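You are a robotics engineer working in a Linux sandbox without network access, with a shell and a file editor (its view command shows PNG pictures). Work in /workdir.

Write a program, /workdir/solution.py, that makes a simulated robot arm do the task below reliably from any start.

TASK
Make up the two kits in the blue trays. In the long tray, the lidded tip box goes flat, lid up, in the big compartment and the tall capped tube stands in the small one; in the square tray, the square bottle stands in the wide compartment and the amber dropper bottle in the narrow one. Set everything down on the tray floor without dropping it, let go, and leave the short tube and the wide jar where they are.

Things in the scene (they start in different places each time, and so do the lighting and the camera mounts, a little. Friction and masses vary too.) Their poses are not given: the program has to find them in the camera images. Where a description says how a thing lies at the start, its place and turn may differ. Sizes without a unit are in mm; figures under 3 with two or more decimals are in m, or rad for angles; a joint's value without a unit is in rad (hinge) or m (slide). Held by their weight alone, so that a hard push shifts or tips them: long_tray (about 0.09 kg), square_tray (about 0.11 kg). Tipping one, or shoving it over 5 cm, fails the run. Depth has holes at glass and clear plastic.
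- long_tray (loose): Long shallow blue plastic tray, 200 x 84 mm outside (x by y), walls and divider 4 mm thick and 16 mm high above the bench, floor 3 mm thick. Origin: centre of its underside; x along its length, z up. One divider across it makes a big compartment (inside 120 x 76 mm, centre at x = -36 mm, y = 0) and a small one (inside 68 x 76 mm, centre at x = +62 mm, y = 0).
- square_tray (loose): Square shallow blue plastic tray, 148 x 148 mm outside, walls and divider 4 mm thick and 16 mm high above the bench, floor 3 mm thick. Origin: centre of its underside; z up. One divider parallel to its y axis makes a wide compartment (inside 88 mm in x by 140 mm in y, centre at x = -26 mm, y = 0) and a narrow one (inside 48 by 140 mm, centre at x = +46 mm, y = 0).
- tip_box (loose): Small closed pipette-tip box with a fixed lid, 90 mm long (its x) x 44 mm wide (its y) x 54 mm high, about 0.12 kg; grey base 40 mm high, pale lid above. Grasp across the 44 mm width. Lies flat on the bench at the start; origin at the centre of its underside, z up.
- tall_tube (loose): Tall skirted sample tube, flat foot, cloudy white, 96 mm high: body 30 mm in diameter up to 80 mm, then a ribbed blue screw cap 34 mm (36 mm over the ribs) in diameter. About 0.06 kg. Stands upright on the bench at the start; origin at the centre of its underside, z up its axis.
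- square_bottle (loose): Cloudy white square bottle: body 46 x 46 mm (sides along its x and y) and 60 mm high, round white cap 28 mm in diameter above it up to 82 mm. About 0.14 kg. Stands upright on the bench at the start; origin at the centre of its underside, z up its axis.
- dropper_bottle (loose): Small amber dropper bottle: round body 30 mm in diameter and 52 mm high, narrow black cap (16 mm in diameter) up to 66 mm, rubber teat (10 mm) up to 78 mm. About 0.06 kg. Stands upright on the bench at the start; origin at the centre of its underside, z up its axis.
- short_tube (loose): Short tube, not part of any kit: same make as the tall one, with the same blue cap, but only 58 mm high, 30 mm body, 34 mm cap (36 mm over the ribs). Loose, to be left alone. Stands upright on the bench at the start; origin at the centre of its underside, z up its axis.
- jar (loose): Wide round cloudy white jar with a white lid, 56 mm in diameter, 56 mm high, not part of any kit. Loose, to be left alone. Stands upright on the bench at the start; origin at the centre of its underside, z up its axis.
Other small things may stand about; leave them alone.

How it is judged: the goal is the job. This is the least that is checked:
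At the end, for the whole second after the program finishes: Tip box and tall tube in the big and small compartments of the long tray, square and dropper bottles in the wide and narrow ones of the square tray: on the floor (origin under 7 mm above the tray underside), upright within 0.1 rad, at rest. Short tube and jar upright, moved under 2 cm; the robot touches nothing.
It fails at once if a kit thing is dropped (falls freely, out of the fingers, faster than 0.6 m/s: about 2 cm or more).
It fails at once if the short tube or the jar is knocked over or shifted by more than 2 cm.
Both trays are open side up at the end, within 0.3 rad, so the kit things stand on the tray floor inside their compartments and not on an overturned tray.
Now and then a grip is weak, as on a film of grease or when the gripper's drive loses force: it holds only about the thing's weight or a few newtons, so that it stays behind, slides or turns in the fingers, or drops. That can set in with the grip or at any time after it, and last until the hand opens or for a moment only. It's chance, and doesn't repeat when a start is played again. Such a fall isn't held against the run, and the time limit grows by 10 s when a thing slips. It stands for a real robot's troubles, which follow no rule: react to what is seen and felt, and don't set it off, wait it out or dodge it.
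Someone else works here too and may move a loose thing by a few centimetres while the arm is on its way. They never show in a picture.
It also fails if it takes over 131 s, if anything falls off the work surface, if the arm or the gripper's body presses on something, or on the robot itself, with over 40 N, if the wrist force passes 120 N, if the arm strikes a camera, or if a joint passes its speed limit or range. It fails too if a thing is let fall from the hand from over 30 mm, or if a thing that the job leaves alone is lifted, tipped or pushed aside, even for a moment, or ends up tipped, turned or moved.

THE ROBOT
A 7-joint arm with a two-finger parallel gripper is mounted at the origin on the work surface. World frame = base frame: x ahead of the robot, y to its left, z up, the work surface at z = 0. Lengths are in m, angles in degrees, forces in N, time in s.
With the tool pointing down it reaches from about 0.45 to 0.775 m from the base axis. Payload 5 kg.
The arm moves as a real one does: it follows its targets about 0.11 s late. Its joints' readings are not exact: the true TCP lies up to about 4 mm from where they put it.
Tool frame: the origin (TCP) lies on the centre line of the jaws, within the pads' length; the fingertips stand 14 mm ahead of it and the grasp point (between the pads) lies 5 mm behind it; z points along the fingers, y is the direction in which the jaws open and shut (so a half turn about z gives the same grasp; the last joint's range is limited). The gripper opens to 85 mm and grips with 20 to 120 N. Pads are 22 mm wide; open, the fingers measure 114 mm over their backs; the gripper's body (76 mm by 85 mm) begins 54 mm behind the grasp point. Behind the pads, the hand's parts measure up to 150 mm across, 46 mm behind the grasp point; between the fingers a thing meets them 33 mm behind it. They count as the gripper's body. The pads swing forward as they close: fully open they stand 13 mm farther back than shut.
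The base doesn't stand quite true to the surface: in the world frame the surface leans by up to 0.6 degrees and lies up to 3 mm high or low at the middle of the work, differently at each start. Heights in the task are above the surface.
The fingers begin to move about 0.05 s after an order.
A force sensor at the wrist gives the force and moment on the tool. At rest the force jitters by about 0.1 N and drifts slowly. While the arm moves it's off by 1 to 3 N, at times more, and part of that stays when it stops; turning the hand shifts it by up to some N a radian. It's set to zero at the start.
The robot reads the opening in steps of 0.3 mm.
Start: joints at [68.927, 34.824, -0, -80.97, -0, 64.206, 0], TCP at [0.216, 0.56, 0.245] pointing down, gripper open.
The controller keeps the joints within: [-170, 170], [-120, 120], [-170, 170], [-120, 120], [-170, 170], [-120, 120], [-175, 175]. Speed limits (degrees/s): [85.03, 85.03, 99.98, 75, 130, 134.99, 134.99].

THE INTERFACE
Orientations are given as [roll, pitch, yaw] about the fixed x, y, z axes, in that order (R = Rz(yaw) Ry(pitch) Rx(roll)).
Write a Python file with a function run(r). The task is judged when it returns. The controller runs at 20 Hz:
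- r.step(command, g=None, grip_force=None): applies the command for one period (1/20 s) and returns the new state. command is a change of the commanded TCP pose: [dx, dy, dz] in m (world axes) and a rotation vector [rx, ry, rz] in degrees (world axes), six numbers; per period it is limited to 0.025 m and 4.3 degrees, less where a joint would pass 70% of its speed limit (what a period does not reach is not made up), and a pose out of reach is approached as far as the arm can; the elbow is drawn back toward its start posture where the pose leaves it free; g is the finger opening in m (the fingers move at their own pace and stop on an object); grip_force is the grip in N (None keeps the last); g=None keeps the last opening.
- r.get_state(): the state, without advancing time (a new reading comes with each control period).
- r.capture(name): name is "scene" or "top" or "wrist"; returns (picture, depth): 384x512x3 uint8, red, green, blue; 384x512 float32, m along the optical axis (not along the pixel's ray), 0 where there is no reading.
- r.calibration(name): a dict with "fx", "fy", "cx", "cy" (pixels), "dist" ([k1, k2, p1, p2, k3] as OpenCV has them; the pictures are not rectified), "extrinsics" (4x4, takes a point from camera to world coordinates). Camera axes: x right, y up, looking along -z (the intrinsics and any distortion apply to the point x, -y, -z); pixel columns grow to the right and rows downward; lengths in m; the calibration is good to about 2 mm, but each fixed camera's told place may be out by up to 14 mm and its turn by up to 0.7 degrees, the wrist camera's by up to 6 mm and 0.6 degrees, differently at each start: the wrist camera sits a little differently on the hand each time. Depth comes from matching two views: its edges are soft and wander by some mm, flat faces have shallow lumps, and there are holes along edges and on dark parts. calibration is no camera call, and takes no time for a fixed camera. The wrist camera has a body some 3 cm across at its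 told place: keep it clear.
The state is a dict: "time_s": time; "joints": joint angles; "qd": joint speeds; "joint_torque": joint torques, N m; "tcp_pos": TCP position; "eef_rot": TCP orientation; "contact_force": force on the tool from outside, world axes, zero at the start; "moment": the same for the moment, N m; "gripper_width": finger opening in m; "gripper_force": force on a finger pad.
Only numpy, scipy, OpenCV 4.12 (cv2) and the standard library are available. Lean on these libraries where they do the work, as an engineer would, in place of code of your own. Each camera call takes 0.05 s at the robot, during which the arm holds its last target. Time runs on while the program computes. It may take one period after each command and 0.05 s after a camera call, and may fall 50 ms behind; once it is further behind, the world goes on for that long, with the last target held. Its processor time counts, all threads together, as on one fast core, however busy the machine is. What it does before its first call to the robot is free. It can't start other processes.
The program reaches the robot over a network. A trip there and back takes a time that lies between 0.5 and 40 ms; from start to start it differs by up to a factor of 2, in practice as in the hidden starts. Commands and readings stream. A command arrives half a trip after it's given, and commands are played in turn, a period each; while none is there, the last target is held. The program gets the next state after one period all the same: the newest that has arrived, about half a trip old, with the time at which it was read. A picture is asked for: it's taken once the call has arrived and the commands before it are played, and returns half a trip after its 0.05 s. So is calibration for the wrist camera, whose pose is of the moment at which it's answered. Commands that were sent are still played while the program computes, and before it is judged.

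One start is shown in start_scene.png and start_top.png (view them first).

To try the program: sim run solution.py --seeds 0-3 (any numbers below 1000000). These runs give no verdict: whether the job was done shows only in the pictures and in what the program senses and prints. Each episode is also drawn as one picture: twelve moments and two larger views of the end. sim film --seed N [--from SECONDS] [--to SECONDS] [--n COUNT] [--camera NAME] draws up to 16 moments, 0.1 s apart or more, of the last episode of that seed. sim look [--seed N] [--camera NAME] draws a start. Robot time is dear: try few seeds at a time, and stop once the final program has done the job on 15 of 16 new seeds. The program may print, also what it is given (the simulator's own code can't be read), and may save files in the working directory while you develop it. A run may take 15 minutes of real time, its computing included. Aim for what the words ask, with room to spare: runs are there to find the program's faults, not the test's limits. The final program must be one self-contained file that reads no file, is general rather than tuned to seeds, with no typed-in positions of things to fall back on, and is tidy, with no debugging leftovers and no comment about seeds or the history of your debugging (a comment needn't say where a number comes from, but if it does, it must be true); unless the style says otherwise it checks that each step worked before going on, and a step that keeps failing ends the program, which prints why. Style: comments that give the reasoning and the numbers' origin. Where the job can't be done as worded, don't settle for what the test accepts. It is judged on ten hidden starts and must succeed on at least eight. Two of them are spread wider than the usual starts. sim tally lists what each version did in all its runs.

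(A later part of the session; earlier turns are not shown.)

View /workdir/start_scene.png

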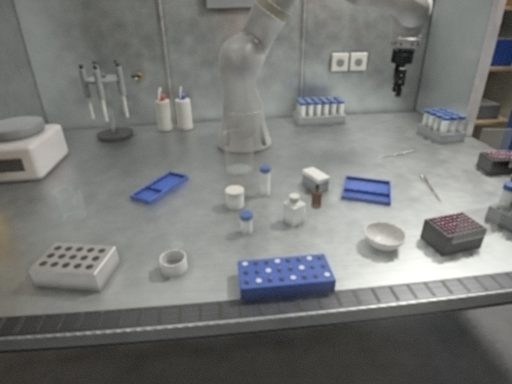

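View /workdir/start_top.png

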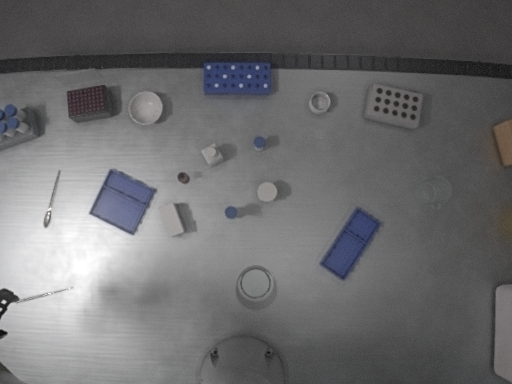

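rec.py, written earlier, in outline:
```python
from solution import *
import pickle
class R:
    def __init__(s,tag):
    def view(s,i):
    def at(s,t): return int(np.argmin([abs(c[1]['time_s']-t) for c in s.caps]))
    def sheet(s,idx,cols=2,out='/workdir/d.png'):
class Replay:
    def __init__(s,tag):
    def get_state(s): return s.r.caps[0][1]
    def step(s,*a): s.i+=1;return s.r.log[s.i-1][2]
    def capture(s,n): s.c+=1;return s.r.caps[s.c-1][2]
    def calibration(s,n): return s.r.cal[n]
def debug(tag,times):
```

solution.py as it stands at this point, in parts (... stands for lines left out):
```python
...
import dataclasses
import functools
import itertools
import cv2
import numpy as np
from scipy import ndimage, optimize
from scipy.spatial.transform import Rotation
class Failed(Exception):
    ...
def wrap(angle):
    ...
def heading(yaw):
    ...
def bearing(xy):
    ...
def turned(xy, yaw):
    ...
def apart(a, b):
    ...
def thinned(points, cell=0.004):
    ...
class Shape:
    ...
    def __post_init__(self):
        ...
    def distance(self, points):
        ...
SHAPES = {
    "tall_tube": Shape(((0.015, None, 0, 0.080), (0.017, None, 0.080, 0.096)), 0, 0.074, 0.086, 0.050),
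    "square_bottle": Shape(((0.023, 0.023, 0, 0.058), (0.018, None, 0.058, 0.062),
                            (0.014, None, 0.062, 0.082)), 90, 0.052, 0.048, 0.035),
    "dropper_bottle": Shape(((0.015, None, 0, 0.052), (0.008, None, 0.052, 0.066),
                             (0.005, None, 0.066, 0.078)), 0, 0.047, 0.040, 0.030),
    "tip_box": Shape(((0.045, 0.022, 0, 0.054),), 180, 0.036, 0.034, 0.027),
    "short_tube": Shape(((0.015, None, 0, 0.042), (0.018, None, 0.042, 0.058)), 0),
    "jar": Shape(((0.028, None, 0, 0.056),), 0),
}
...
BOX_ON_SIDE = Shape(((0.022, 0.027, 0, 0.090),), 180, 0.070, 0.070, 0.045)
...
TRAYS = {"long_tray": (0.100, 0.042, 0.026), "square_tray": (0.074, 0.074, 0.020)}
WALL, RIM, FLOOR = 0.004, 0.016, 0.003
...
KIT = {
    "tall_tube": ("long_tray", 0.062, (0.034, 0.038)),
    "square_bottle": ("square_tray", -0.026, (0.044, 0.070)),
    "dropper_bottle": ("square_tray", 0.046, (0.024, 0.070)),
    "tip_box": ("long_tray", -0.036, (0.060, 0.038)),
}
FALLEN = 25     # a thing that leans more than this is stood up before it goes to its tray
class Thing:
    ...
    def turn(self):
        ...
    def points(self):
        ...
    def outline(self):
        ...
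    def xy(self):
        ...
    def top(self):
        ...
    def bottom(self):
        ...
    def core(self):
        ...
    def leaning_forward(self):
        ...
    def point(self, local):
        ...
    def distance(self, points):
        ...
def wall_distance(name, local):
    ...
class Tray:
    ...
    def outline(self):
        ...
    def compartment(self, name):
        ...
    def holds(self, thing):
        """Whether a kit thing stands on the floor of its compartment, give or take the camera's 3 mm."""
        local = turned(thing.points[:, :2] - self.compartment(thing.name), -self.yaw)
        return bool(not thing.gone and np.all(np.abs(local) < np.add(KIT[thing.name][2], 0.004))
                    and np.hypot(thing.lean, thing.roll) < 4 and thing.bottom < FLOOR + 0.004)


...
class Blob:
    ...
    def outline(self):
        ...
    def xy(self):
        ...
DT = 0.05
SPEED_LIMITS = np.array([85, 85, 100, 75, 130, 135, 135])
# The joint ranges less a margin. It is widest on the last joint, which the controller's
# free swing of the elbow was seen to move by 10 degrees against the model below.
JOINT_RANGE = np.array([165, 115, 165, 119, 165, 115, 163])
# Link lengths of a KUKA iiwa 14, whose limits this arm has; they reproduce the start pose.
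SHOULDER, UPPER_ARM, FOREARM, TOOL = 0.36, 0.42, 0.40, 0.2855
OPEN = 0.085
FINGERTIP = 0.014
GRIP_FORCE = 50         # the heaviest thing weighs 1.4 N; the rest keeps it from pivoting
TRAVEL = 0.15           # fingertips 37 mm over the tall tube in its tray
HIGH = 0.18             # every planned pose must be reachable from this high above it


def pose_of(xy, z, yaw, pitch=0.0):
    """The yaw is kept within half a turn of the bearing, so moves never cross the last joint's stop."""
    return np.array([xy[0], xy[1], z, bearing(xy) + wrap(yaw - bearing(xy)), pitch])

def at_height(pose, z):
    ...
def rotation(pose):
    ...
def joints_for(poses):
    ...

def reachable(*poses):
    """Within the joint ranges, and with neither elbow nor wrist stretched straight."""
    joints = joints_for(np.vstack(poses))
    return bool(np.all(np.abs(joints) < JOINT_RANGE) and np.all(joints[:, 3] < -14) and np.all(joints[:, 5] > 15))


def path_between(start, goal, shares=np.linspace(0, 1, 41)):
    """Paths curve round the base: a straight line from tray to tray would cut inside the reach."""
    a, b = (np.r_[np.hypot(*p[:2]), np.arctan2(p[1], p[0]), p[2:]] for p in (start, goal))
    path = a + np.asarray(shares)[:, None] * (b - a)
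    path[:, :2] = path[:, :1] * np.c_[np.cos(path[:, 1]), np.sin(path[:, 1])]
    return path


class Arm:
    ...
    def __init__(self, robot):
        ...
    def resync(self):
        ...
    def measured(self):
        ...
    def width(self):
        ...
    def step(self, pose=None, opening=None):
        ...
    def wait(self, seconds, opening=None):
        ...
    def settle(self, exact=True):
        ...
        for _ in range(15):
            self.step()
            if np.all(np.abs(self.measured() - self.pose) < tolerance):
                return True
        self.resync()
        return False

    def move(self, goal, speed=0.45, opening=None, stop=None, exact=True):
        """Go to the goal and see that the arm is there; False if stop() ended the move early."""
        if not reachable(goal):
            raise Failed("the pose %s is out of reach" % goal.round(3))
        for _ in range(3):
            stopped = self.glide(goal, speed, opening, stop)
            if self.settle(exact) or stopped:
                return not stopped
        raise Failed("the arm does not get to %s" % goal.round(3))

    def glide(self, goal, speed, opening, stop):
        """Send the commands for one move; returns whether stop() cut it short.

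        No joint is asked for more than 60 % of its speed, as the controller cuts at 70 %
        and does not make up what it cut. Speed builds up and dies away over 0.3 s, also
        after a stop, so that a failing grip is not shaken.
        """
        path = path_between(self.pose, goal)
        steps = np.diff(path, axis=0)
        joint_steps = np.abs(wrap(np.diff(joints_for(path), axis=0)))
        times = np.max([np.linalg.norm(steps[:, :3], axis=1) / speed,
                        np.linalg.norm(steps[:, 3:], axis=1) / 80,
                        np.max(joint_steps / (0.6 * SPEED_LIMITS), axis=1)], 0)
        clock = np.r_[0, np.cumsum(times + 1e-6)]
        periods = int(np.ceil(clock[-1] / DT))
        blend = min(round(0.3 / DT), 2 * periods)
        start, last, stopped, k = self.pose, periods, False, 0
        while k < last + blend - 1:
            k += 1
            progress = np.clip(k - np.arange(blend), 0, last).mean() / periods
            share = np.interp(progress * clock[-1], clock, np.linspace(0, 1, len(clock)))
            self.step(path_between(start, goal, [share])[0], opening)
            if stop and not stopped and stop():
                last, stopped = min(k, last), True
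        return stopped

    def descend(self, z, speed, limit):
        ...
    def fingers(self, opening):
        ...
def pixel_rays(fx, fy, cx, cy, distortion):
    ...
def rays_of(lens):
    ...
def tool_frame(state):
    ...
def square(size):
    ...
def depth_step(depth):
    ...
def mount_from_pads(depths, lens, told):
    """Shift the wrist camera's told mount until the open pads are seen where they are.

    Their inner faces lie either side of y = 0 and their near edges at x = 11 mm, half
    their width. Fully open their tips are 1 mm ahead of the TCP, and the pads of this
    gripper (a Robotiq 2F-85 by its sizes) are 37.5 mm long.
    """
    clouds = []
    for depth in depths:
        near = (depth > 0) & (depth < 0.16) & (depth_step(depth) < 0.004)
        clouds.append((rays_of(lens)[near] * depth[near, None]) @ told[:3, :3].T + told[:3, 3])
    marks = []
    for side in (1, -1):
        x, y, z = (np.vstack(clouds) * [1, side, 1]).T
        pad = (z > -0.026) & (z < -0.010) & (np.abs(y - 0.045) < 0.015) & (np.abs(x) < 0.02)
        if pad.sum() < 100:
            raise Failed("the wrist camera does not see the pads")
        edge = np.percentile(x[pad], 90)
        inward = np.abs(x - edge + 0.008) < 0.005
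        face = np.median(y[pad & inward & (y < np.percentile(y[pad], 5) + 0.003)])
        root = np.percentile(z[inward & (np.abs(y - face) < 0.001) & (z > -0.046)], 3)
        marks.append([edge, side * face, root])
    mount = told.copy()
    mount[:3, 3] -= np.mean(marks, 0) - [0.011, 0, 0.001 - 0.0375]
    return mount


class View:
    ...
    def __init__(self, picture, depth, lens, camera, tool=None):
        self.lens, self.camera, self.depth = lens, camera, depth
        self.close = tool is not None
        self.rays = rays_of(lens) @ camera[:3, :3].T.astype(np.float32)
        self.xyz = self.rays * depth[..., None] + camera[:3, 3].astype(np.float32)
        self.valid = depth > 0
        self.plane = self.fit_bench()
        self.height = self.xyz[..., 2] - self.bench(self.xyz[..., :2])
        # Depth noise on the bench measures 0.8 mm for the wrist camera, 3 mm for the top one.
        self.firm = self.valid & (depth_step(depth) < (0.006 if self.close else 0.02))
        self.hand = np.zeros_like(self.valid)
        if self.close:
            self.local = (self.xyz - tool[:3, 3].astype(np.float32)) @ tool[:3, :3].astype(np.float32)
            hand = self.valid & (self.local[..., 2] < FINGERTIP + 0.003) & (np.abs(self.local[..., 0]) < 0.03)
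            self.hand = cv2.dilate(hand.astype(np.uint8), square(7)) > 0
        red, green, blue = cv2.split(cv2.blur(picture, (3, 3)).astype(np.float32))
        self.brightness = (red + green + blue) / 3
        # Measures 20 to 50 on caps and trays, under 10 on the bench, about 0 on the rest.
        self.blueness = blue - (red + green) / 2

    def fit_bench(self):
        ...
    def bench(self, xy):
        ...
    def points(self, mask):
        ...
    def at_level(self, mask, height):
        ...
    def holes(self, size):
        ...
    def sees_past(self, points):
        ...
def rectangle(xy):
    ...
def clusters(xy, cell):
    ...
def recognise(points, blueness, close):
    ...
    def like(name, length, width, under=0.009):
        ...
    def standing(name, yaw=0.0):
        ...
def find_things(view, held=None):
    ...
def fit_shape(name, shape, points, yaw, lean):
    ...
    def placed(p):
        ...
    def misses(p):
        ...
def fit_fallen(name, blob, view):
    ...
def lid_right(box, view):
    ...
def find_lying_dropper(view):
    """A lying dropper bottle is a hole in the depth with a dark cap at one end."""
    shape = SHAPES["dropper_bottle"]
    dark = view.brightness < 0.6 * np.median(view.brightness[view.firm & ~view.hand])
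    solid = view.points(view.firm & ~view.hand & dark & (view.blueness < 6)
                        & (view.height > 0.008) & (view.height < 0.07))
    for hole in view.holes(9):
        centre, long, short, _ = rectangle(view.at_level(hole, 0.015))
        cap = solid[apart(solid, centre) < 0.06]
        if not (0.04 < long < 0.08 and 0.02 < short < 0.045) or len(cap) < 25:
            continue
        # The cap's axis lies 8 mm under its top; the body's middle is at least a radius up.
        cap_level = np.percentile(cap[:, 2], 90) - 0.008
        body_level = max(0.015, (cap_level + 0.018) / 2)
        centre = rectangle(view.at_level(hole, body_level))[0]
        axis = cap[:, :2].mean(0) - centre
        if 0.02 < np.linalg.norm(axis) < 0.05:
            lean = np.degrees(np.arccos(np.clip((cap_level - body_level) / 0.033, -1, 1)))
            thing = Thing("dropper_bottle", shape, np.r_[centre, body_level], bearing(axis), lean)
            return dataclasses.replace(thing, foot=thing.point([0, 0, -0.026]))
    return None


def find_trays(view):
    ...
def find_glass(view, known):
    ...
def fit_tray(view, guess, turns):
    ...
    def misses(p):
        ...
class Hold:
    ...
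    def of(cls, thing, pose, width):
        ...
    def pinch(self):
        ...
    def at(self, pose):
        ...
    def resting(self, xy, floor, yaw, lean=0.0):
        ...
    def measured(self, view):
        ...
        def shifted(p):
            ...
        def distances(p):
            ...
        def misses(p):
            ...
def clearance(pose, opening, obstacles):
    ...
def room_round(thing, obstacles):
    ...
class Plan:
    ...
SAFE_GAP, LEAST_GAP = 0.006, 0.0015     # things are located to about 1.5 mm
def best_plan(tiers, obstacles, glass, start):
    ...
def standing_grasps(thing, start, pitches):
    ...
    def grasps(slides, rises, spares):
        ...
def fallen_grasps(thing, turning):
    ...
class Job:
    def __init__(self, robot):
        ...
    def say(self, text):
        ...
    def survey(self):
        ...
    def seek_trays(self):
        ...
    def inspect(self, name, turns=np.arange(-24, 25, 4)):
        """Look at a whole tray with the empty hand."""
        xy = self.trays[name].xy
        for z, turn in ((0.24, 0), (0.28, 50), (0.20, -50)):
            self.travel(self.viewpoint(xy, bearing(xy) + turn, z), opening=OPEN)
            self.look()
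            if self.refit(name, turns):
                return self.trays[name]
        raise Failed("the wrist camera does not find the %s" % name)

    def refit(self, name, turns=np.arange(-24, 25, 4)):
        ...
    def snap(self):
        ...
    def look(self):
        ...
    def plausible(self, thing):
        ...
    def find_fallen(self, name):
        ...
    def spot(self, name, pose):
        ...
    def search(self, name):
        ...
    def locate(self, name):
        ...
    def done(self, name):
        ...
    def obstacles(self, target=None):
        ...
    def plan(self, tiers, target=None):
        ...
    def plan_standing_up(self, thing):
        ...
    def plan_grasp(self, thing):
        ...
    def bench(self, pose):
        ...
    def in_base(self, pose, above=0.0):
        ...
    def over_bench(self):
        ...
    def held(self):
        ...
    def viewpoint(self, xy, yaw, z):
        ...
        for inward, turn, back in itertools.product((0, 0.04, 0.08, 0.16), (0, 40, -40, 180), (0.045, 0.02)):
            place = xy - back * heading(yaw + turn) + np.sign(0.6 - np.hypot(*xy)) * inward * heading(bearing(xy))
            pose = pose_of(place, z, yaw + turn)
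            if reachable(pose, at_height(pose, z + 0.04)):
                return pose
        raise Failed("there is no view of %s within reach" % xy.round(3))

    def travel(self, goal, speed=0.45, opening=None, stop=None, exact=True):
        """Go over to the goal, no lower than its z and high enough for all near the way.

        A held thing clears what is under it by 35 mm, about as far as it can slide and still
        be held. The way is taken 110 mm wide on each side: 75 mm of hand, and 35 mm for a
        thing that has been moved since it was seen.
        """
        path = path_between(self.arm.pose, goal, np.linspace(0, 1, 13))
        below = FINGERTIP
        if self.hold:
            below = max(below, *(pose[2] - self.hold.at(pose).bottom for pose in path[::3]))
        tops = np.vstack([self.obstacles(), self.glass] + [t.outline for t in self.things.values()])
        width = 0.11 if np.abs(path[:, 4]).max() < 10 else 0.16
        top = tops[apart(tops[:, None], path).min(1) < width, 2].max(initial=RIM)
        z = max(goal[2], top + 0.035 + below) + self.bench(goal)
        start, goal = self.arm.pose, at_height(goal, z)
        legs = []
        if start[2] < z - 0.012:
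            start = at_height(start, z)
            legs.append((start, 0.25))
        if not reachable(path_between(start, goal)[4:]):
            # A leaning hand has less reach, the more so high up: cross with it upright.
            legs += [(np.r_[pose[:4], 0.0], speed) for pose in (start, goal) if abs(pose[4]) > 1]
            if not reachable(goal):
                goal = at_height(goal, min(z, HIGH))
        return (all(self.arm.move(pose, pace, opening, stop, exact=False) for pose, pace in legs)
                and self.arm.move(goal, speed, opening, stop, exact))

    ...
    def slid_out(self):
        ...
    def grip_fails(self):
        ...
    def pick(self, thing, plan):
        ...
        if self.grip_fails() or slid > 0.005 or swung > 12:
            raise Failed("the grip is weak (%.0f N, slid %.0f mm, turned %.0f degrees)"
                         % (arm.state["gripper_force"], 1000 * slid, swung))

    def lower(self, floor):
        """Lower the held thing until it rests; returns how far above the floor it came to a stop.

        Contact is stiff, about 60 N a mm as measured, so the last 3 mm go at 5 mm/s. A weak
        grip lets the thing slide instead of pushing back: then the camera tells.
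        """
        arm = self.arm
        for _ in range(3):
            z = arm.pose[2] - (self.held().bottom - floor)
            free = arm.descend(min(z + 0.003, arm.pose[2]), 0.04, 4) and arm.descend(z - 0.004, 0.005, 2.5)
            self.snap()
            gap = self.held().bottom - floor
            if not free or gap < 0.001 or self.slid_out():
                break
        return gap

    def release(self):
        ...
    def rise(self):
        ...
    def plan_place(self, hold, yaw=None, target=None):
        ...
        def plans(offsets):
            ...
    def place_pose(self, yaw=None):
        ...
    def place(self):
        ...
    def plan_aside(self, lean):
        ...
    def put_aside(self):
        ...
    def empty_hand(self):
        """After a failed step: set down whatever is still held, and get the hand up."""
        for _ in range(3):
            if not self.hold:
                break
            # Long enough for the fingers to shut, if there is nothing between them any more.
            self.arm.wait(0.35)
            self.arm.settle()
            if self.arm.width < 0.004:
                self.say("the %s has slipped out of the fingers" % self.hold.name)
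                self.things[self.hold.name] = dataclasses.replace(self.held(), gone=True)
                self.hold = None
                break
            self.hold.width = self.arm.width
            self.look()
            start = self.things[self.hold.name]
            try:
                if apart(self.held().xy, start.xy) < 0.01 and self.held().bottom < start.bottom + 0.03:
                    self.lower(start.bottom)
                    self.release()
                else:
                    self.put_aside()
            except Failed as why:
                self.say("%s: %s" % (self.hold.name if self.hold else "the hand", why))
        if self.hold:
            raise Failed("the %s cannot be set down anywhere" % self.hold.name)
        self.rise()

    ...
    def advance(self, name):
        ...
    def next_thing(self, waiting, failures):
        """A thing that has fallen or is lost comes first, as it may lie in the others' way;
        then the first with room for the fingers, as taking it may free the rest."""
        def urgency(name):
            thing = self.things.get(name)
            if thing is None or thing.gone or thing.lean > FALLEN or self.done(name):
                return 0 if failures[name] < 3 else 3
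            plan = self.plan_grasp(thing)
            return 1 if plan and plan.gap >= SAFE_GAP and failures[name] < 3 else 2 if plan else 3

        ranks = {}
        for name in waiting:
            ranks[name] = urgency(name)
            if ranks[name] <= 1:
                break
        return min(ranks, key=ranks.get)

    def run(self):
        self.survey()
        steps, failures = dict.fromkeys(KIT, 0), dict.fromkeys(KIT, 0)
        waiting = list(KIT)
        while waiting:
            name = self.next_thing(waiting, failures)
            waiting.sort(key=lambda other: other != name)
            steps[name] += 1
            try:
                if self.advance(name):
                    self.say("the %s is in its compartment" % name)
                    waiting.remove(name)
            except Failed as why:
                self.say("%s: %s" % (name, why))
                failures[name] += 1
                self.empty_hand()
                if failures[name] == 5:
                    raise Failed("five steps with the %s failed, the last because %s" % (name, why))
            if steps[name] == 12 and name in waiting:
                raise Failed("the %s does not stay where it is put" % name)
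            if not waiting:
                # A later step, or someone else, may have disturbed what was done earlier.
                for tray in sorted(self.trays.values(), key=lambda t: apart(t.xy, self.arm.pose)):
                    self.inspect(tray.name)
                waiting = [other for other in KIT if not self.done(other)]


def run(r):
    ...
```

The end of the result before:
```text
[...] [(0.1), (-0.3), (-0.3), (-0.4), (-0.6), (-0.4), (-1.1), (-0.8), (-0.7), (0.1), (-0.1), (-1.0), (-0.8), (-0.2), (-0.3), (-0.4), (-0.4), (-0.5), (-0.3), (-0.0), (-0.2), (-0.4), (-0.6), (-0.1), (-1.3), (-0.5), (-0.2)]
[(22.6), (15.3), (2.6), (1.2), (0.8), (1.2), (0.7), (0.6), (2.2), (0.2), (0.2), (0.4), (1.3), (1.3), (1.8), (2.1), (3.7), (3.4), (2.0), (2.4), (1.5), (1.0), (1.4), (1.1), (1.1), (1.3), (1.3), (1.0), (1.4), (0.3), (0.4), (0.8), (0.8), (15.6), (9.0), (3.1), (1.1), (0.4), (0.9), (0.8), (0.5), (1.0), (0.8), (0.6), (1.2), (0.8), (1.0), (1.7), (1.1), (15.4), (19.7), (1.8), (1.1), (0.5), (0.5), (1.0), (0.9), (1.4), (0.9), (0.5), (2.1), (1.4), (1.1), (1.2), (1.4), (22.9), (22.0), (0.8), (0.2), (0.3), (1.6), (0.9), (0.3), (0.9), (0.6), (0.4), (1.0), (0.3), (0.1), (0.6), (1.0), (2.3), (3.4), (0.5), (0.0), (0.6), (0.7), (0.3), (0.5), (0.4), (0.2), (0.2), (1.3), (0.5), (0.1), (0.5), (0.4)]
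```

```bash
cd /workdir; python3 - <<'E'
from rec import *
for t in '4675 2530 9488 4012 8984'.split():
    r=R(t);L={'jar':[],'short_tube':[]}
    for i in range(4,len(r.caps)):
        if r.caps[i][1]['gripper_force']<1:
            for x in find_things(r.view(i))[0]:
                if x.name in L:L[x.name].append((round(r.caps[i][1]['time_s']),x.xy.round(3).tolist()))
    print(t,{k:(v[0],v[-1]) for k,v in L.items() if v},[ (x.name,x.xy) for x in find_things(r.view(3))[0] if x.name in L])
E
python3 - <<'E'
s=open('/workdir/solution.py').read()
def rep(a,b):
    global s
    assert s.count(a)==1,(s.count(a),a)
    s=s.replace(a,b)
def between(a,b,new):
    global s
    i=s.index(a);j=s.index(b,i);s=s[:i]+new+s[j:]
between("def path_between(","    path[:, :2] = path[:, :1]",'''def path_between(start, goal, shares=np.linspace(0, 1, 41), bow=0.0):
    """Paths curve round the base, as a straight line from tray to tray would cut inside the
    reach. `bow` bends the middle of the path that much farther out."""
    a, b = (np.r_[np.hypot(*p[:2]), np.arctan2(p[1], p[0]), p[2:]] for p in (start, goal))
    path = a + np.asarray(shares)[:, None] * (b - a)
    path[:, 0] += bow * np.sin(np.pi * np.asarray(shares))
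''')
rep("def move(self, goal, speed=0.45, opening=None, stop=None, exact=True):","def move(self, goal, speed=0.45, opening=None, stop=None, exact=True, bow=0.0):")
rep('''        for _ in range(3):
            stopped = self.glide(goal, speed, opening, stop)''','''        for bend in (bow, 0.0, 0.0):
            stopped = self.glide(goal, speed, opening, stop, bend)''')
rep("def glide(self, goal, speed, opening, stop):","def glide(self, goal, speed, opening, stop, bow):")
rep("path = path_between(self.pose, goal)\n","path = path_between(self.pose, goal, bow=bow)\n")
rep("path_between(start, goal, [share])[0]","path_between(start, goal, [share], bow)[0]")
rep('''    def travel(self''','''    def detour(self, goal):
        """The bow that takes a carried thing over the fewest others, should it fall.
        Those to be left alone count most, as a knock to them cannot be put right."""
        if not self.hold or apart(self.arm.pose, goal) < 0.15 or max(abs(self.arm.pose[4]), abs(goal[4])) > 10:
            return 0.0
        risks = {0.0: np.inf}
        for bow in np.arange(-4, 5) * 0.04:
            path = path_between(at_height(self.arm.pose, HIGH), at_height(goal, HIGH), bow=bow)
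            radius = np.hypot(path[:, 0], path[:, 1])
            # A bend must not take the hand toward either end of its reach.
            if bow and (radius.min() < min(0.45, radius[0], radius[-1]) - 0.003
                        or radius.max() > max(0.74, radius[0], radius[-1]) + 0.003):
                continue
            exposure = sum((1 if thing.name in KIT else 4) * np.exp(-(apart(path, thing.xy) / 0.08) ** 2)
                           for thing in self.things.values() if not thing.gone)
            risks[bow] = np.sum((0.5 + exposure) * apart(path, np.vstack([path[:1], path[:-1]])))
        return min(risks, key=risks.get)

    def travel(self''')
rep('''        path = path_between(self.arm.pose, goal, np.linspace(0, 1, 13))
''','''        bow = self.detour(goal)
        path = path_between(self.arm.pose, goal, np.linspace(0, 1, 13), bow)
''')
rep("and self.arm.move(goal, speed, opening, stop, exact))","and self.arm.move(goal, speed, opening, stop, exact, bow))")
rep("        risks = {0.0: np.inf}\n","        risks = {}\n")
between("        def urgency(name):","    def run(self):",'''        # One that keeps failing waits until the others have had their turn.
        names = [name for name in waiting if failures[name] < 3] or sorted(waiting, key=failures.get)[:1]
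        for name in names:
            thing = self.things.get(name)
            if thing is None or thing.gone or thing.lean > FALLEN or self.done(name):
                return name
        for name in names:
            plan = self.plan_grasp(self.things[name])
            if plan and plan.gap >= SAFE_GAP:
                return name
        return names[0]

''')
rep('''        """A thing that has fallen or is lost comes first, as it may lie in the others' way;
        then the first with room for the fingers, as taking it may free the rest."""''','''        """First a thing that was just placed, to check it, or one that has fallen or is lost, as it
        may lie in the others' way; then the first with room for the fingers, which may free the rest."""''')
rep('''failures[name] == 5:
                    raise Failed("five steps''','''failures[name] == 6:
                    raise Failed("six steps''')
rep("steps[name] == 12","steps[name] >= 14")
rep('''                self.things[self.hold.name] = dataclasses.replace(self.held(), gone=True)
''','''                self.things[self.hold.name] = Thing(self.hold.name, self.hold.shape, np.r_[self.held().xy, 0],
                                                    gone=True)
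''')
rep("& (view.height > 0.008) & (view.height < 0.07))","& (view.height > 0.008) & (view.height < 0.09))")
rep("0.02 < short < 0.045) or len(cap) < 25:","0.02 < short < 0.045) or len(cap) < 25 or cap[:, 2].max() > 0.065:")
rep("give or take the camera's 3 mm","give or take 4 mm for the camera")
rep("about 60 N a mm as measured","some 50 N a mm as measured")
rep("the heaviest thing weighs 1.4 N; the rest keeps it from pivoting","things weigh under 2 N; the rest keeps them from pivoting")
rep("every planned pose must be reachable from this high above it","the way down to a planned pose must be in reach from this height on")
rep("Measures 20 to 50 on caps and trays, under 10 on the bench, about 0 on the rest.","Measures 20 to 50 on caps and trays (less in glare), up to 10 on the bench, about 0 on the rest.")
rep('''                return self.trays[name]
        raise Failed("the wrist''','''                return
        raise Failed("the wrist''')
open('/workdir/solution.py','w').write(s)
E
python3 -m pyflakes solution.py 2>&1 | head; awk 'length>120{print FNR}' solution.py; sim run solution.py --seeds 100-103
```

```text
4675 {'jar': ((2, [0.66, 0.104]), (107, [0.66, 0.104])), 'short_tube': ((24, [0.425, -0.041]), (84, [0.42, -0.039]))} [('short_tube', array([ 0.4267, -0.0447])), ('jar', array([0.6576, 0.0952]))]
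2530 {'jar': ((5, [0.483, -0.117]), (43, [0.455, -0.141])), 'short_tube': ((6, [0.66, -0.032]), (18, [0.661, -0.03]))} [('jar', array([ 0.4925, -0.1017])), ('short_tube', array([ 0.6682, -0.0203]))]
9488 {'jar': ((5, [0.468, 0.095]), (56, [0.469, 0.098])), 'short_tube': ((25, [0.73, -0.088]), (25, [0.73, -0.088]))} [('jar', array([0.4641, 0.0986])), ('short_tube', array([ 0.7251, -0.0934]))]
4012 {'jar': ((2, [0.449, 0.041]), (94, [0.45, 0.042])), 'short_tube': ((5, [0.732, 0.055]), (84, [0.733, 0.058]))} [('jar', array([0.4509, 0.0352])), ('short_tube', array([0.7287, 0.0478]))]
8984 {'jar': ((6, [0.674, -0.059]), (66, [0.672, -0.056])), 'short_tube': ((5, [0.573, -0.078]), (66, [0.571, -0.076]))} [('short_tube', array([ 0.5622, -0.0558])), ('jar', array([ 0.6606, -0.04  ]))]
seed 100: ran (65.49 s, 0.16 s of it while the program computed)
  peaks (forces smoothed over 0.04 s; joint_speed as a share of its limit): {'wrist_N': 17.22, 'joint_speed': 0.57}
  printed:
     15.4 s  the tall_tube is in its compartment
     27.1 s  the square_bottle is in its compartment
     32.1 s  dropper_bottle: the grip is weak (16 N, slid 0 mm, turned 1 degrees)
     47.4 s  the dropper_bottle is in its compartment
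     60.2 s  the tip_box is in its compartment
     64.1 s  both kits are made up
seed 101: ran (59.53 s, 0.12 s of it while the program computed)
  peaks (forces smoothed over 0.04 s; joint_speed as a share of its limit): {'wrist_N': 14.0, 'joint_speed': 0.58}
  printed:
     17.5 s  the dropper_bottle is in its compartment
     29.7 s  the tall_tube is in its compartment
     41.8 s  the square_bottle is in its compartment
     54.7 s  the tip_box is in its compartment
     58.2 s  both kits are made up
seed 102: ran (57.27 s, 0.09 s of it while the program computed)
  peaks (forces smoothed over 0.04 s; joint_speed as a share of its limit): {'wrist_N': 21.96, 'joint_speed': 0.59}; upsets: ['tip_box was moved 26 mm at 2.0 s']
  printed:
     15.6 s  the tall_tube is in its compartment
     27.6 s  the square_bottle is in its compartment
     39.3 s  the dropper_bottle is in its compartment
     51.9 s  the tip_box is in its compartment
     55.9 s  both kits are made up
seed 103: ran (75.28 s, 0.05 s of it while the program computed)
  peaks (forces smoothed over 0.04 s; joint_speed as a share of its limit): {'wrist_N': 13.56, 'joint_speed': 0.58}; upsets: ['tip_box was moved 18 mm at 2.3 s']
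  printed:
      8.8 s  tall_tube: the grip is weak (7 N, slid 0 mm, turned 1 degrees)
     23.8 s  the tall_tube is in its compartment
     28.5 s  square_bottle: the grip is weak (9 N, slid 11 mm, turned 0 degrees)
     42.8 s  the square_bottle is in its compartment
     56.4 s  the dropper_bottle is in its compartment
     69.5 s  the tip_box is in its compartment
     73.9 s  both kits are made up
seed 100 drawn, picture: /workdir/pics/film_37_100.png
seed 101 drawn, picture: /workdir/pics/film_37_101.png
seed 102 drawn, picture: /workdir/pics/film_37_102.png
seed 103 drawn, picture: /workdir/pics/film_37_103.png
4 run
```

```bash
cd /workdir; sim run solution.py --seeds 104-115 | grep -v "is in its\|drawn\|printed"; sim tally | tail -3; python3 - <<'E'
import cv2,glob,numpy as np
ims=[]
for s in range(100,116):
    im=cv2.imread(sorted(glob.glob('pics/film_*_%d.png'%s))[-1])[675:]
    im=cv2.resize(im,None,fx=.8,fy=.8);cv2.putText(im,str(s),(400,30),0,1,(0,255,255),2);ims.append(im)
for k in (0,1): cv2.imwrite('e%d.png'%k,np.vstack([np.hstack(ims[i:i+2]) for i in range(8*k,8*k+8,2)]))
E
```

View /workdir/e0.png

View /workdir/e1.png

```text
seed 104: ran (57.26 s, 0.23 s of it while the program computed)
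  peaks (forces smoothed over 0.04 s; joint_speed as a share of its limit): {'wrist_N': 12.61, 'joint_speed': 0.6}
     55.9 s  both kits are made up
seed 105: ran (69.43 s, 0.14 s of it while the program computed)
  peaks (forces smoothed over 0.04 s; joint_speed as a share of its limit): {'wrist_N': 17.54, 'joint_speed': 0.59}; upsets: ['tip_box was moved 29 mm at 6.3 s']
     35.9 s  dropper_bottle: the grip is weak (3 N, slid 12 mm, turned 2 degrees)
     68.1 s  both kits are made up
seed 106: ran (57.63 s, 0.07 s of it while the program computed)
  peaks (forces smoothed over 0.04 s; joint_speed as a share of its limit): {'wrist_N': 15.47, 'joint_speed': 0.59}
     56.3 s  both kits are made up
seed 107: ran (56.78 s, 0.07 s of it while the program computed)
  peaks (forces smoothed over 0.04 s; joint_speed as a share of its limit): {'wrist_N': 30.02, 'joint_speed': 0.58}
     55.4 s  both kits are made up
seed 108: ran (58.99 s, 0.23 s of it while the program computed)
  peaks (forces smoothed over 0.04 s; joint_speed as a share of its limit): {'wrist_N': 22.0, 'joint_speed': 0.58}; upsets: ['tip_box was moved 27 mm at 4.6 s']
     57.6 s  both kits are made up
seed 109: ran (61.2 s, 0.23 s of it while the program computed)
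  peaks (forces smoothed over 0.04 s; joint_speed as a share of its limit): {'wrist_N': 15.42, 'joint_speed': 0.58}
     59.8 s  both kits are made up
seed 110: ran (65.63 s, 0.37 s of it while the program computed)
  peaks (forces smoothed over 0.04 s; joint_speed as a share of its limit): {'wrist_N': 15.8, 'joint_speed': 0.6}
     64.3 s  both kits are made up
seed 111: ran (58.26 s, 0.28 s of it while the program computed)
  peaks (forces smoothed over 0.04 s; joint_speed as a share of its limit): {'wrist_N': 12.62, 'joint_speed': 0.58}
     56.9 s  both kits are made up
seed 112: ran (66.05 s, 0.21 s of it while the program computed)
  peaks (forces smoothed over 0.04 s; joint_speed as a share of its limit): {'wrist_N': 24.04, 'joint_speed': 0.59}
     32.8 s  dropper_bottle: the grip is weak (3 N, slid 11 mm, turned 1 degrees)
     64.7 s  both kits are made up
seed 113: ran (72.18 s, 0.06 s of it while the program computed)
  peaks (forces smoothed over 0.04 s; joint_speed as a share of its limit): {'wrist_N': 12.42, 'joint_speed': 0.6}
     18.0 s  tall_tube: the grip is weak (18 N, slid 0 mm, turned 0 degrees)
     70.8 s  both kits are made up
seed 114: ran (58.1 s, 0.13 s of it while the program computed)
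  peaks (forces smoothed over 0.04 s; joint_speed as a share of its limit): {'wrist_N': 13.92, 'joint_speed': 0.6}
     56.7 s  both kits are made up
seed 115: ran (59.35 s, 0.12 s of it while the program computed)
  peaks (forces smoothed over 0.04 s; joint_speed as a share of its limit): {'wrist_N': 13.79, 'joint_speed': 0.59}
     58.0 s  both kits are made up
12 run
version 7, devlay.py: 1 runs, on seeds 12; peak wrist force 23 N, highest fall 0 mm, largest shift of a thing to be left alone 0 mm
version 8, devlean.py: 1 runs, on seeds 27; peak wrist force 12 N, highest fall 0 mm, largest shift of a thing to be left alone 0 mm
version 9, solution.py as it stands: 16 runs, on seeds 100-115; peak wrist force 30 N, highest fall 0 mm, largest shift of a thing to be left alone 0 mm
```

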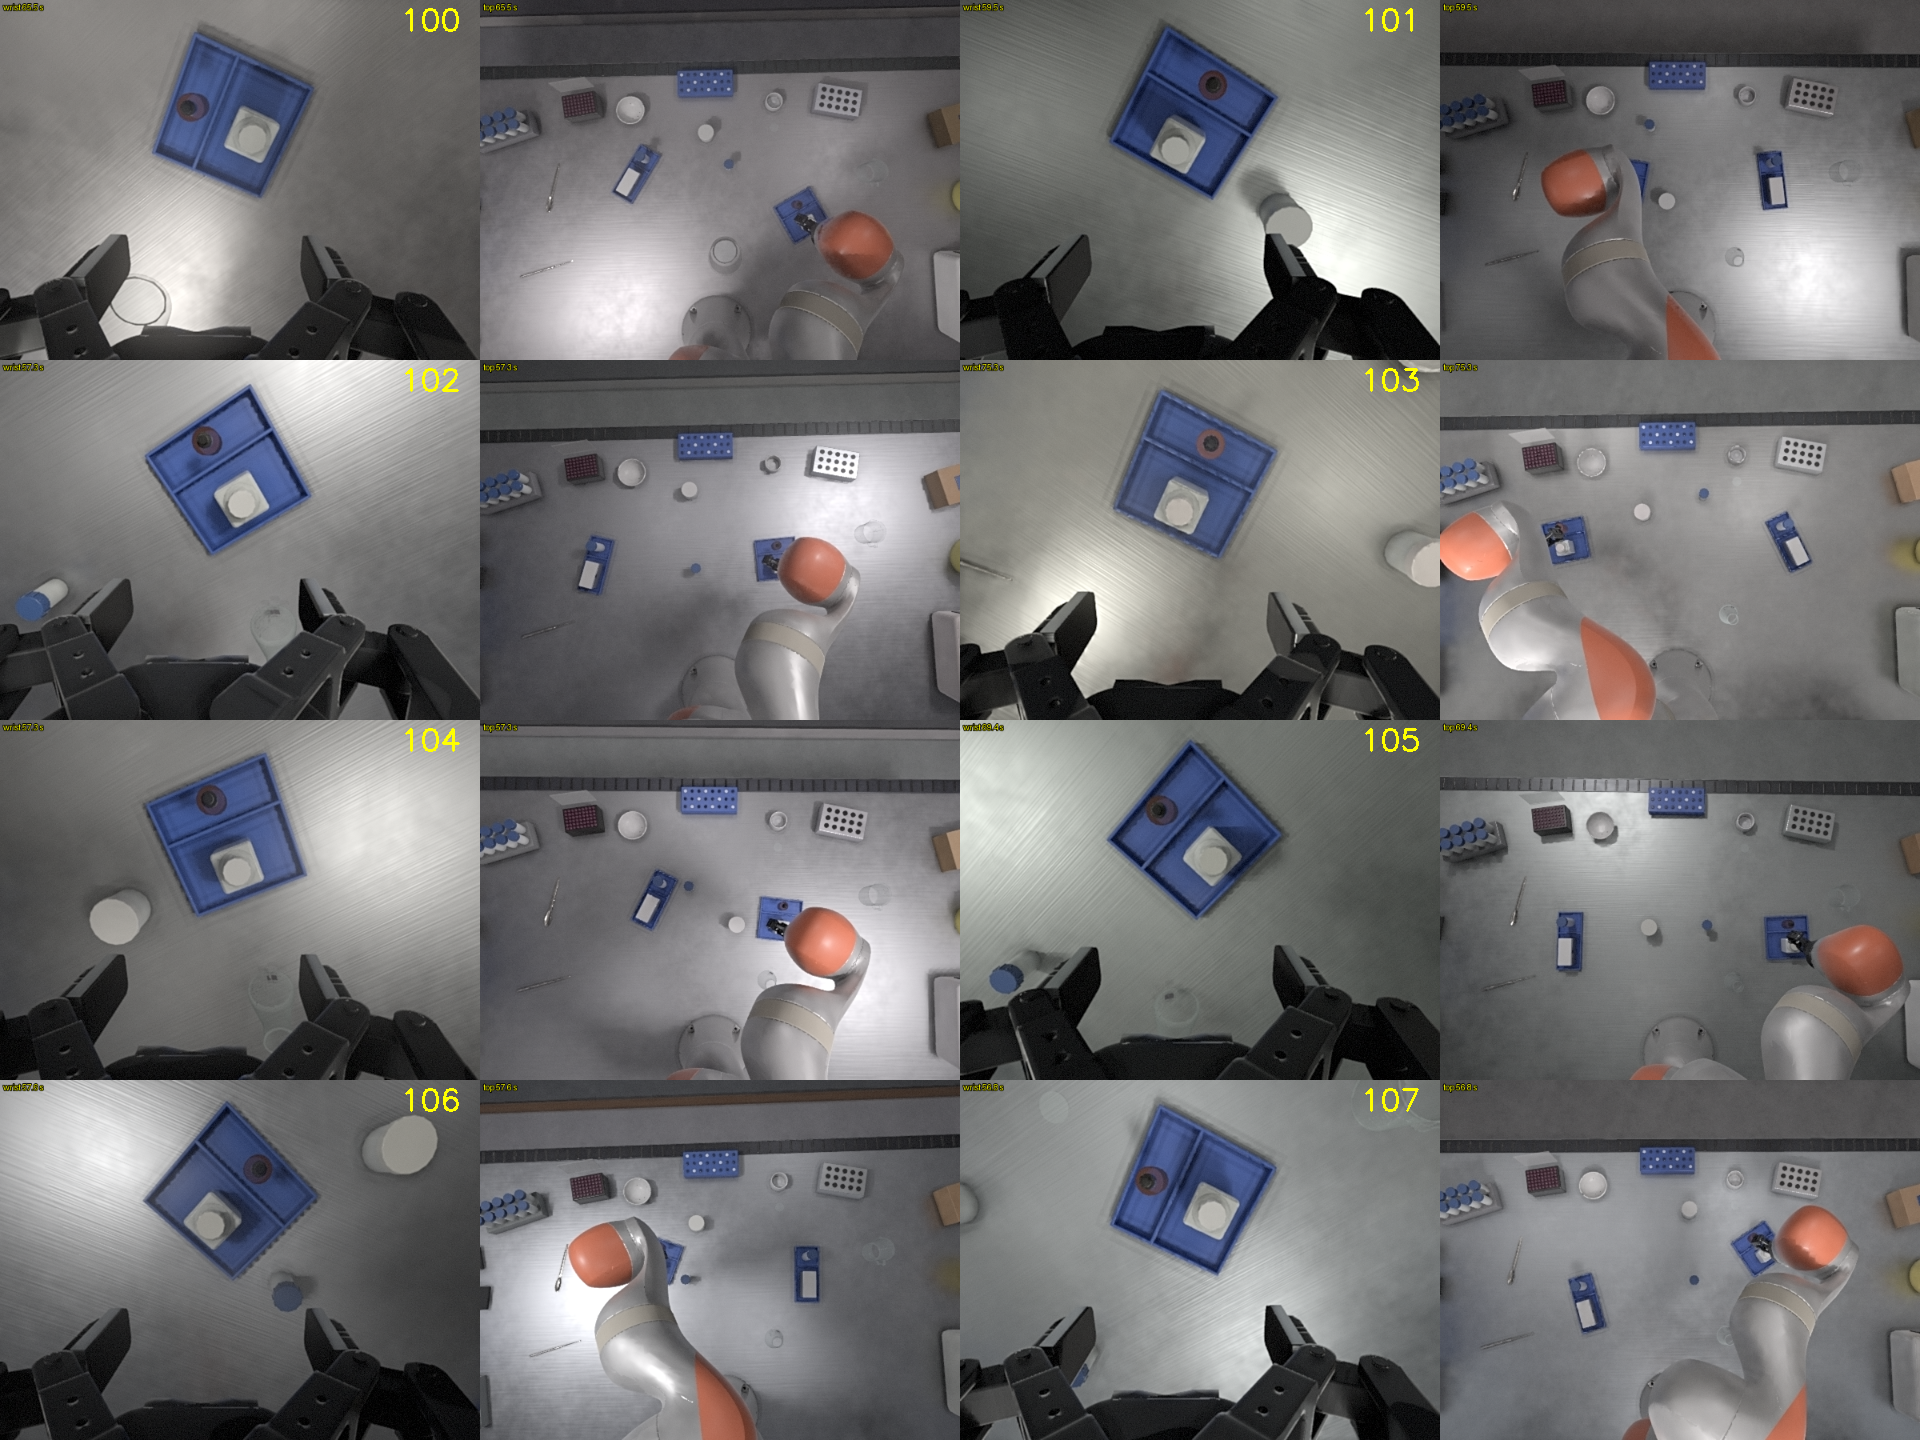

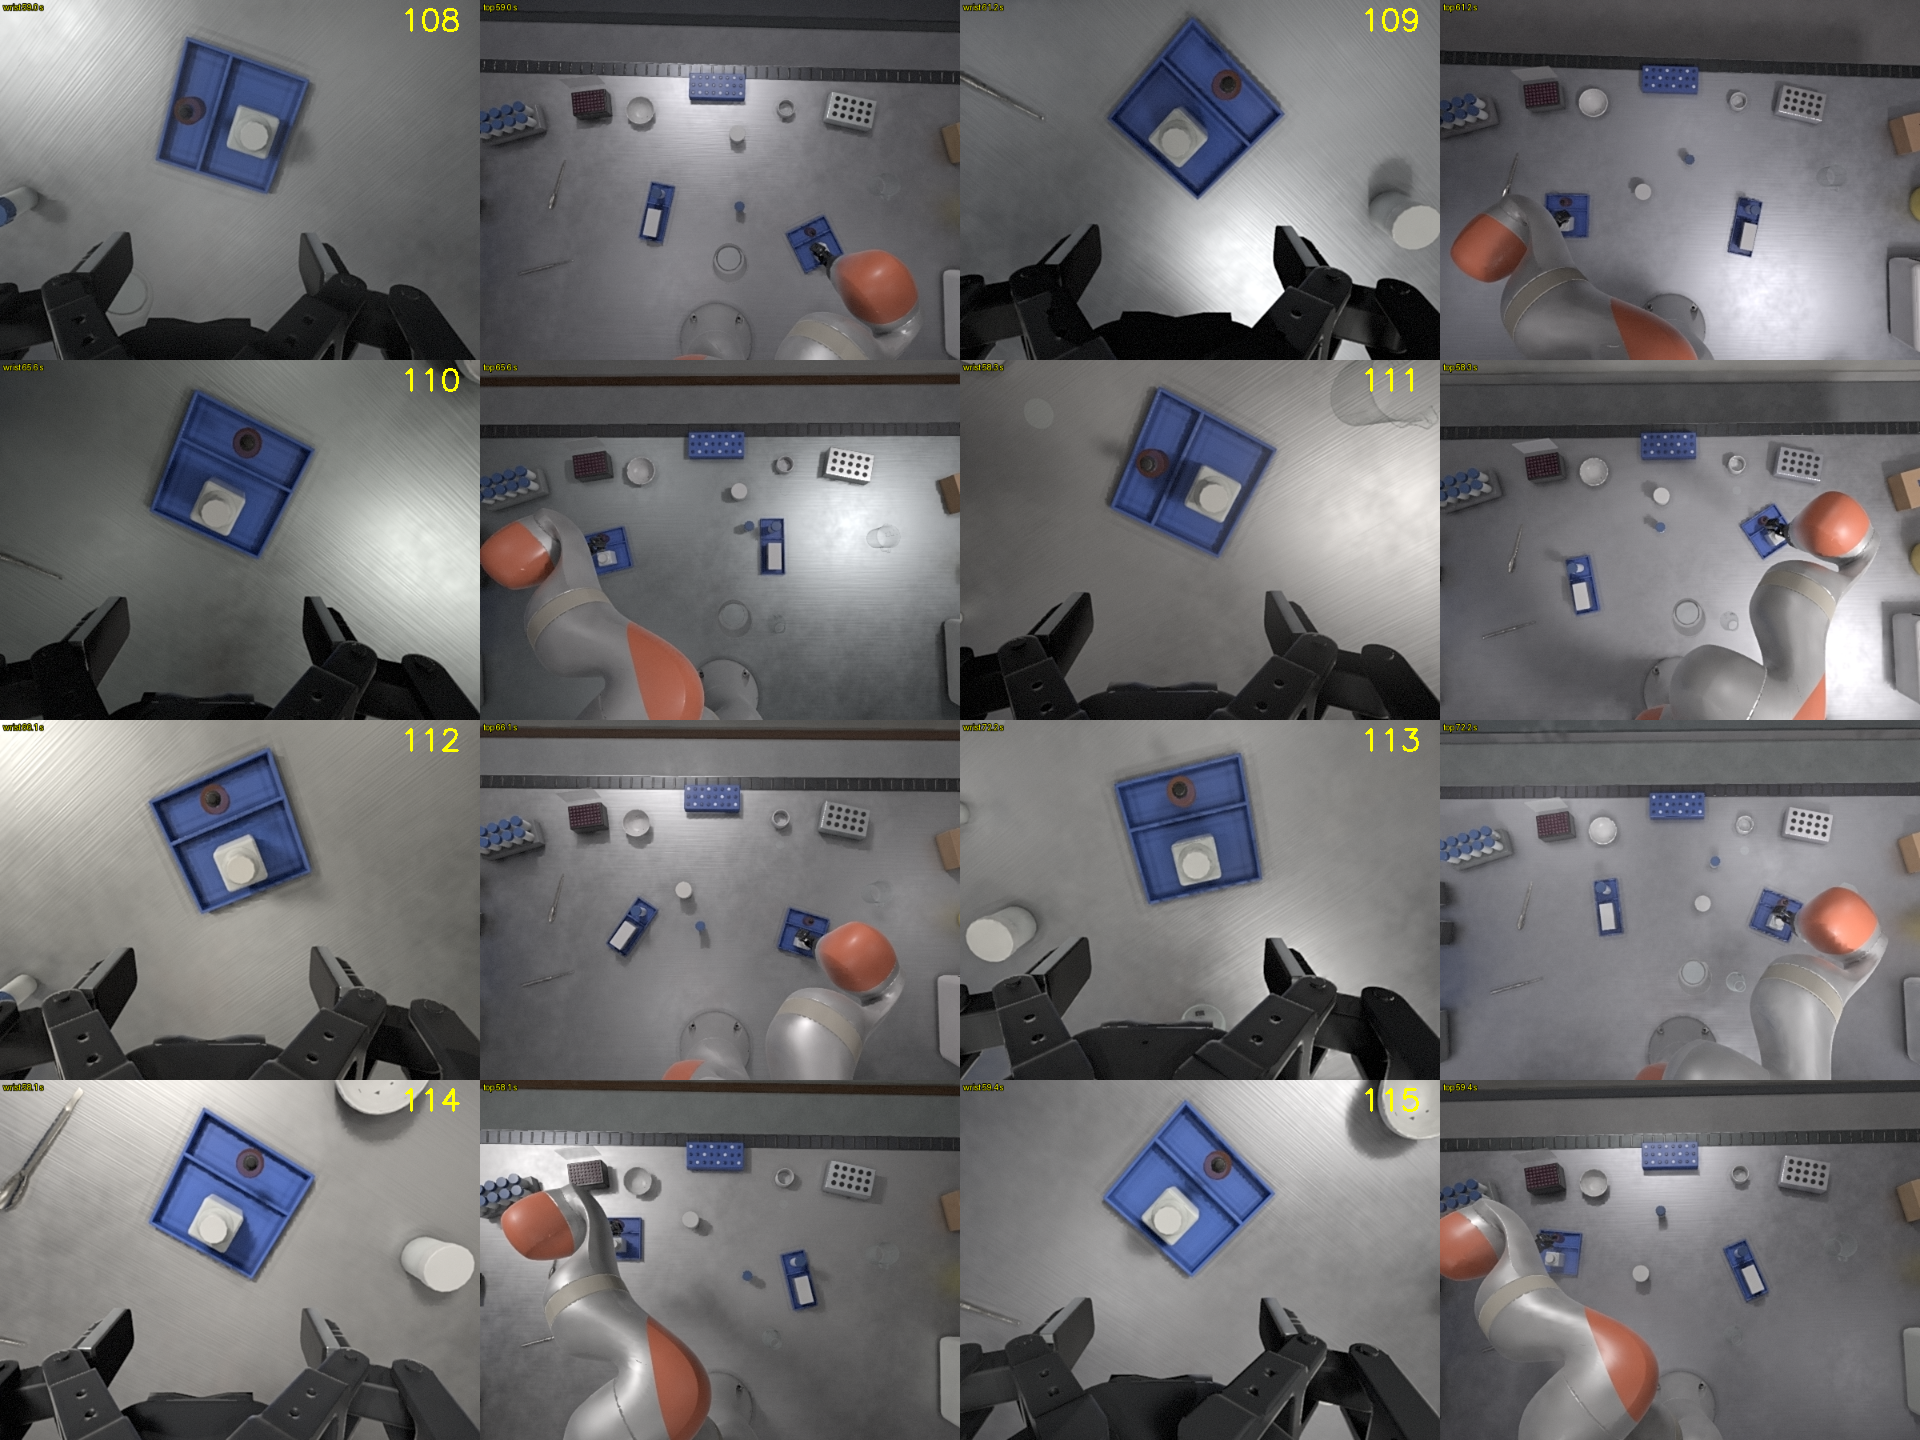

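```bash
cd /workdir; rm -rf data __pycache__ a1.py a2.py t[1-5].py dev*.py grab*.py rec.py vis.py v1.py drop.txt o1.txt d.png m.png e0.png e1.png; ls; grep -nE "seed|open\(|pickle" solution.py; sim tally | tail -1
```

```text
pics
solution.py
start_scene.png
start_top.png
version 9, solution.py as it stands: 16 runs, on seeds 100-115; peak wrist force 30 N, highest fall 0 mm, largest shift of a thing to be left alone 0 mm
```

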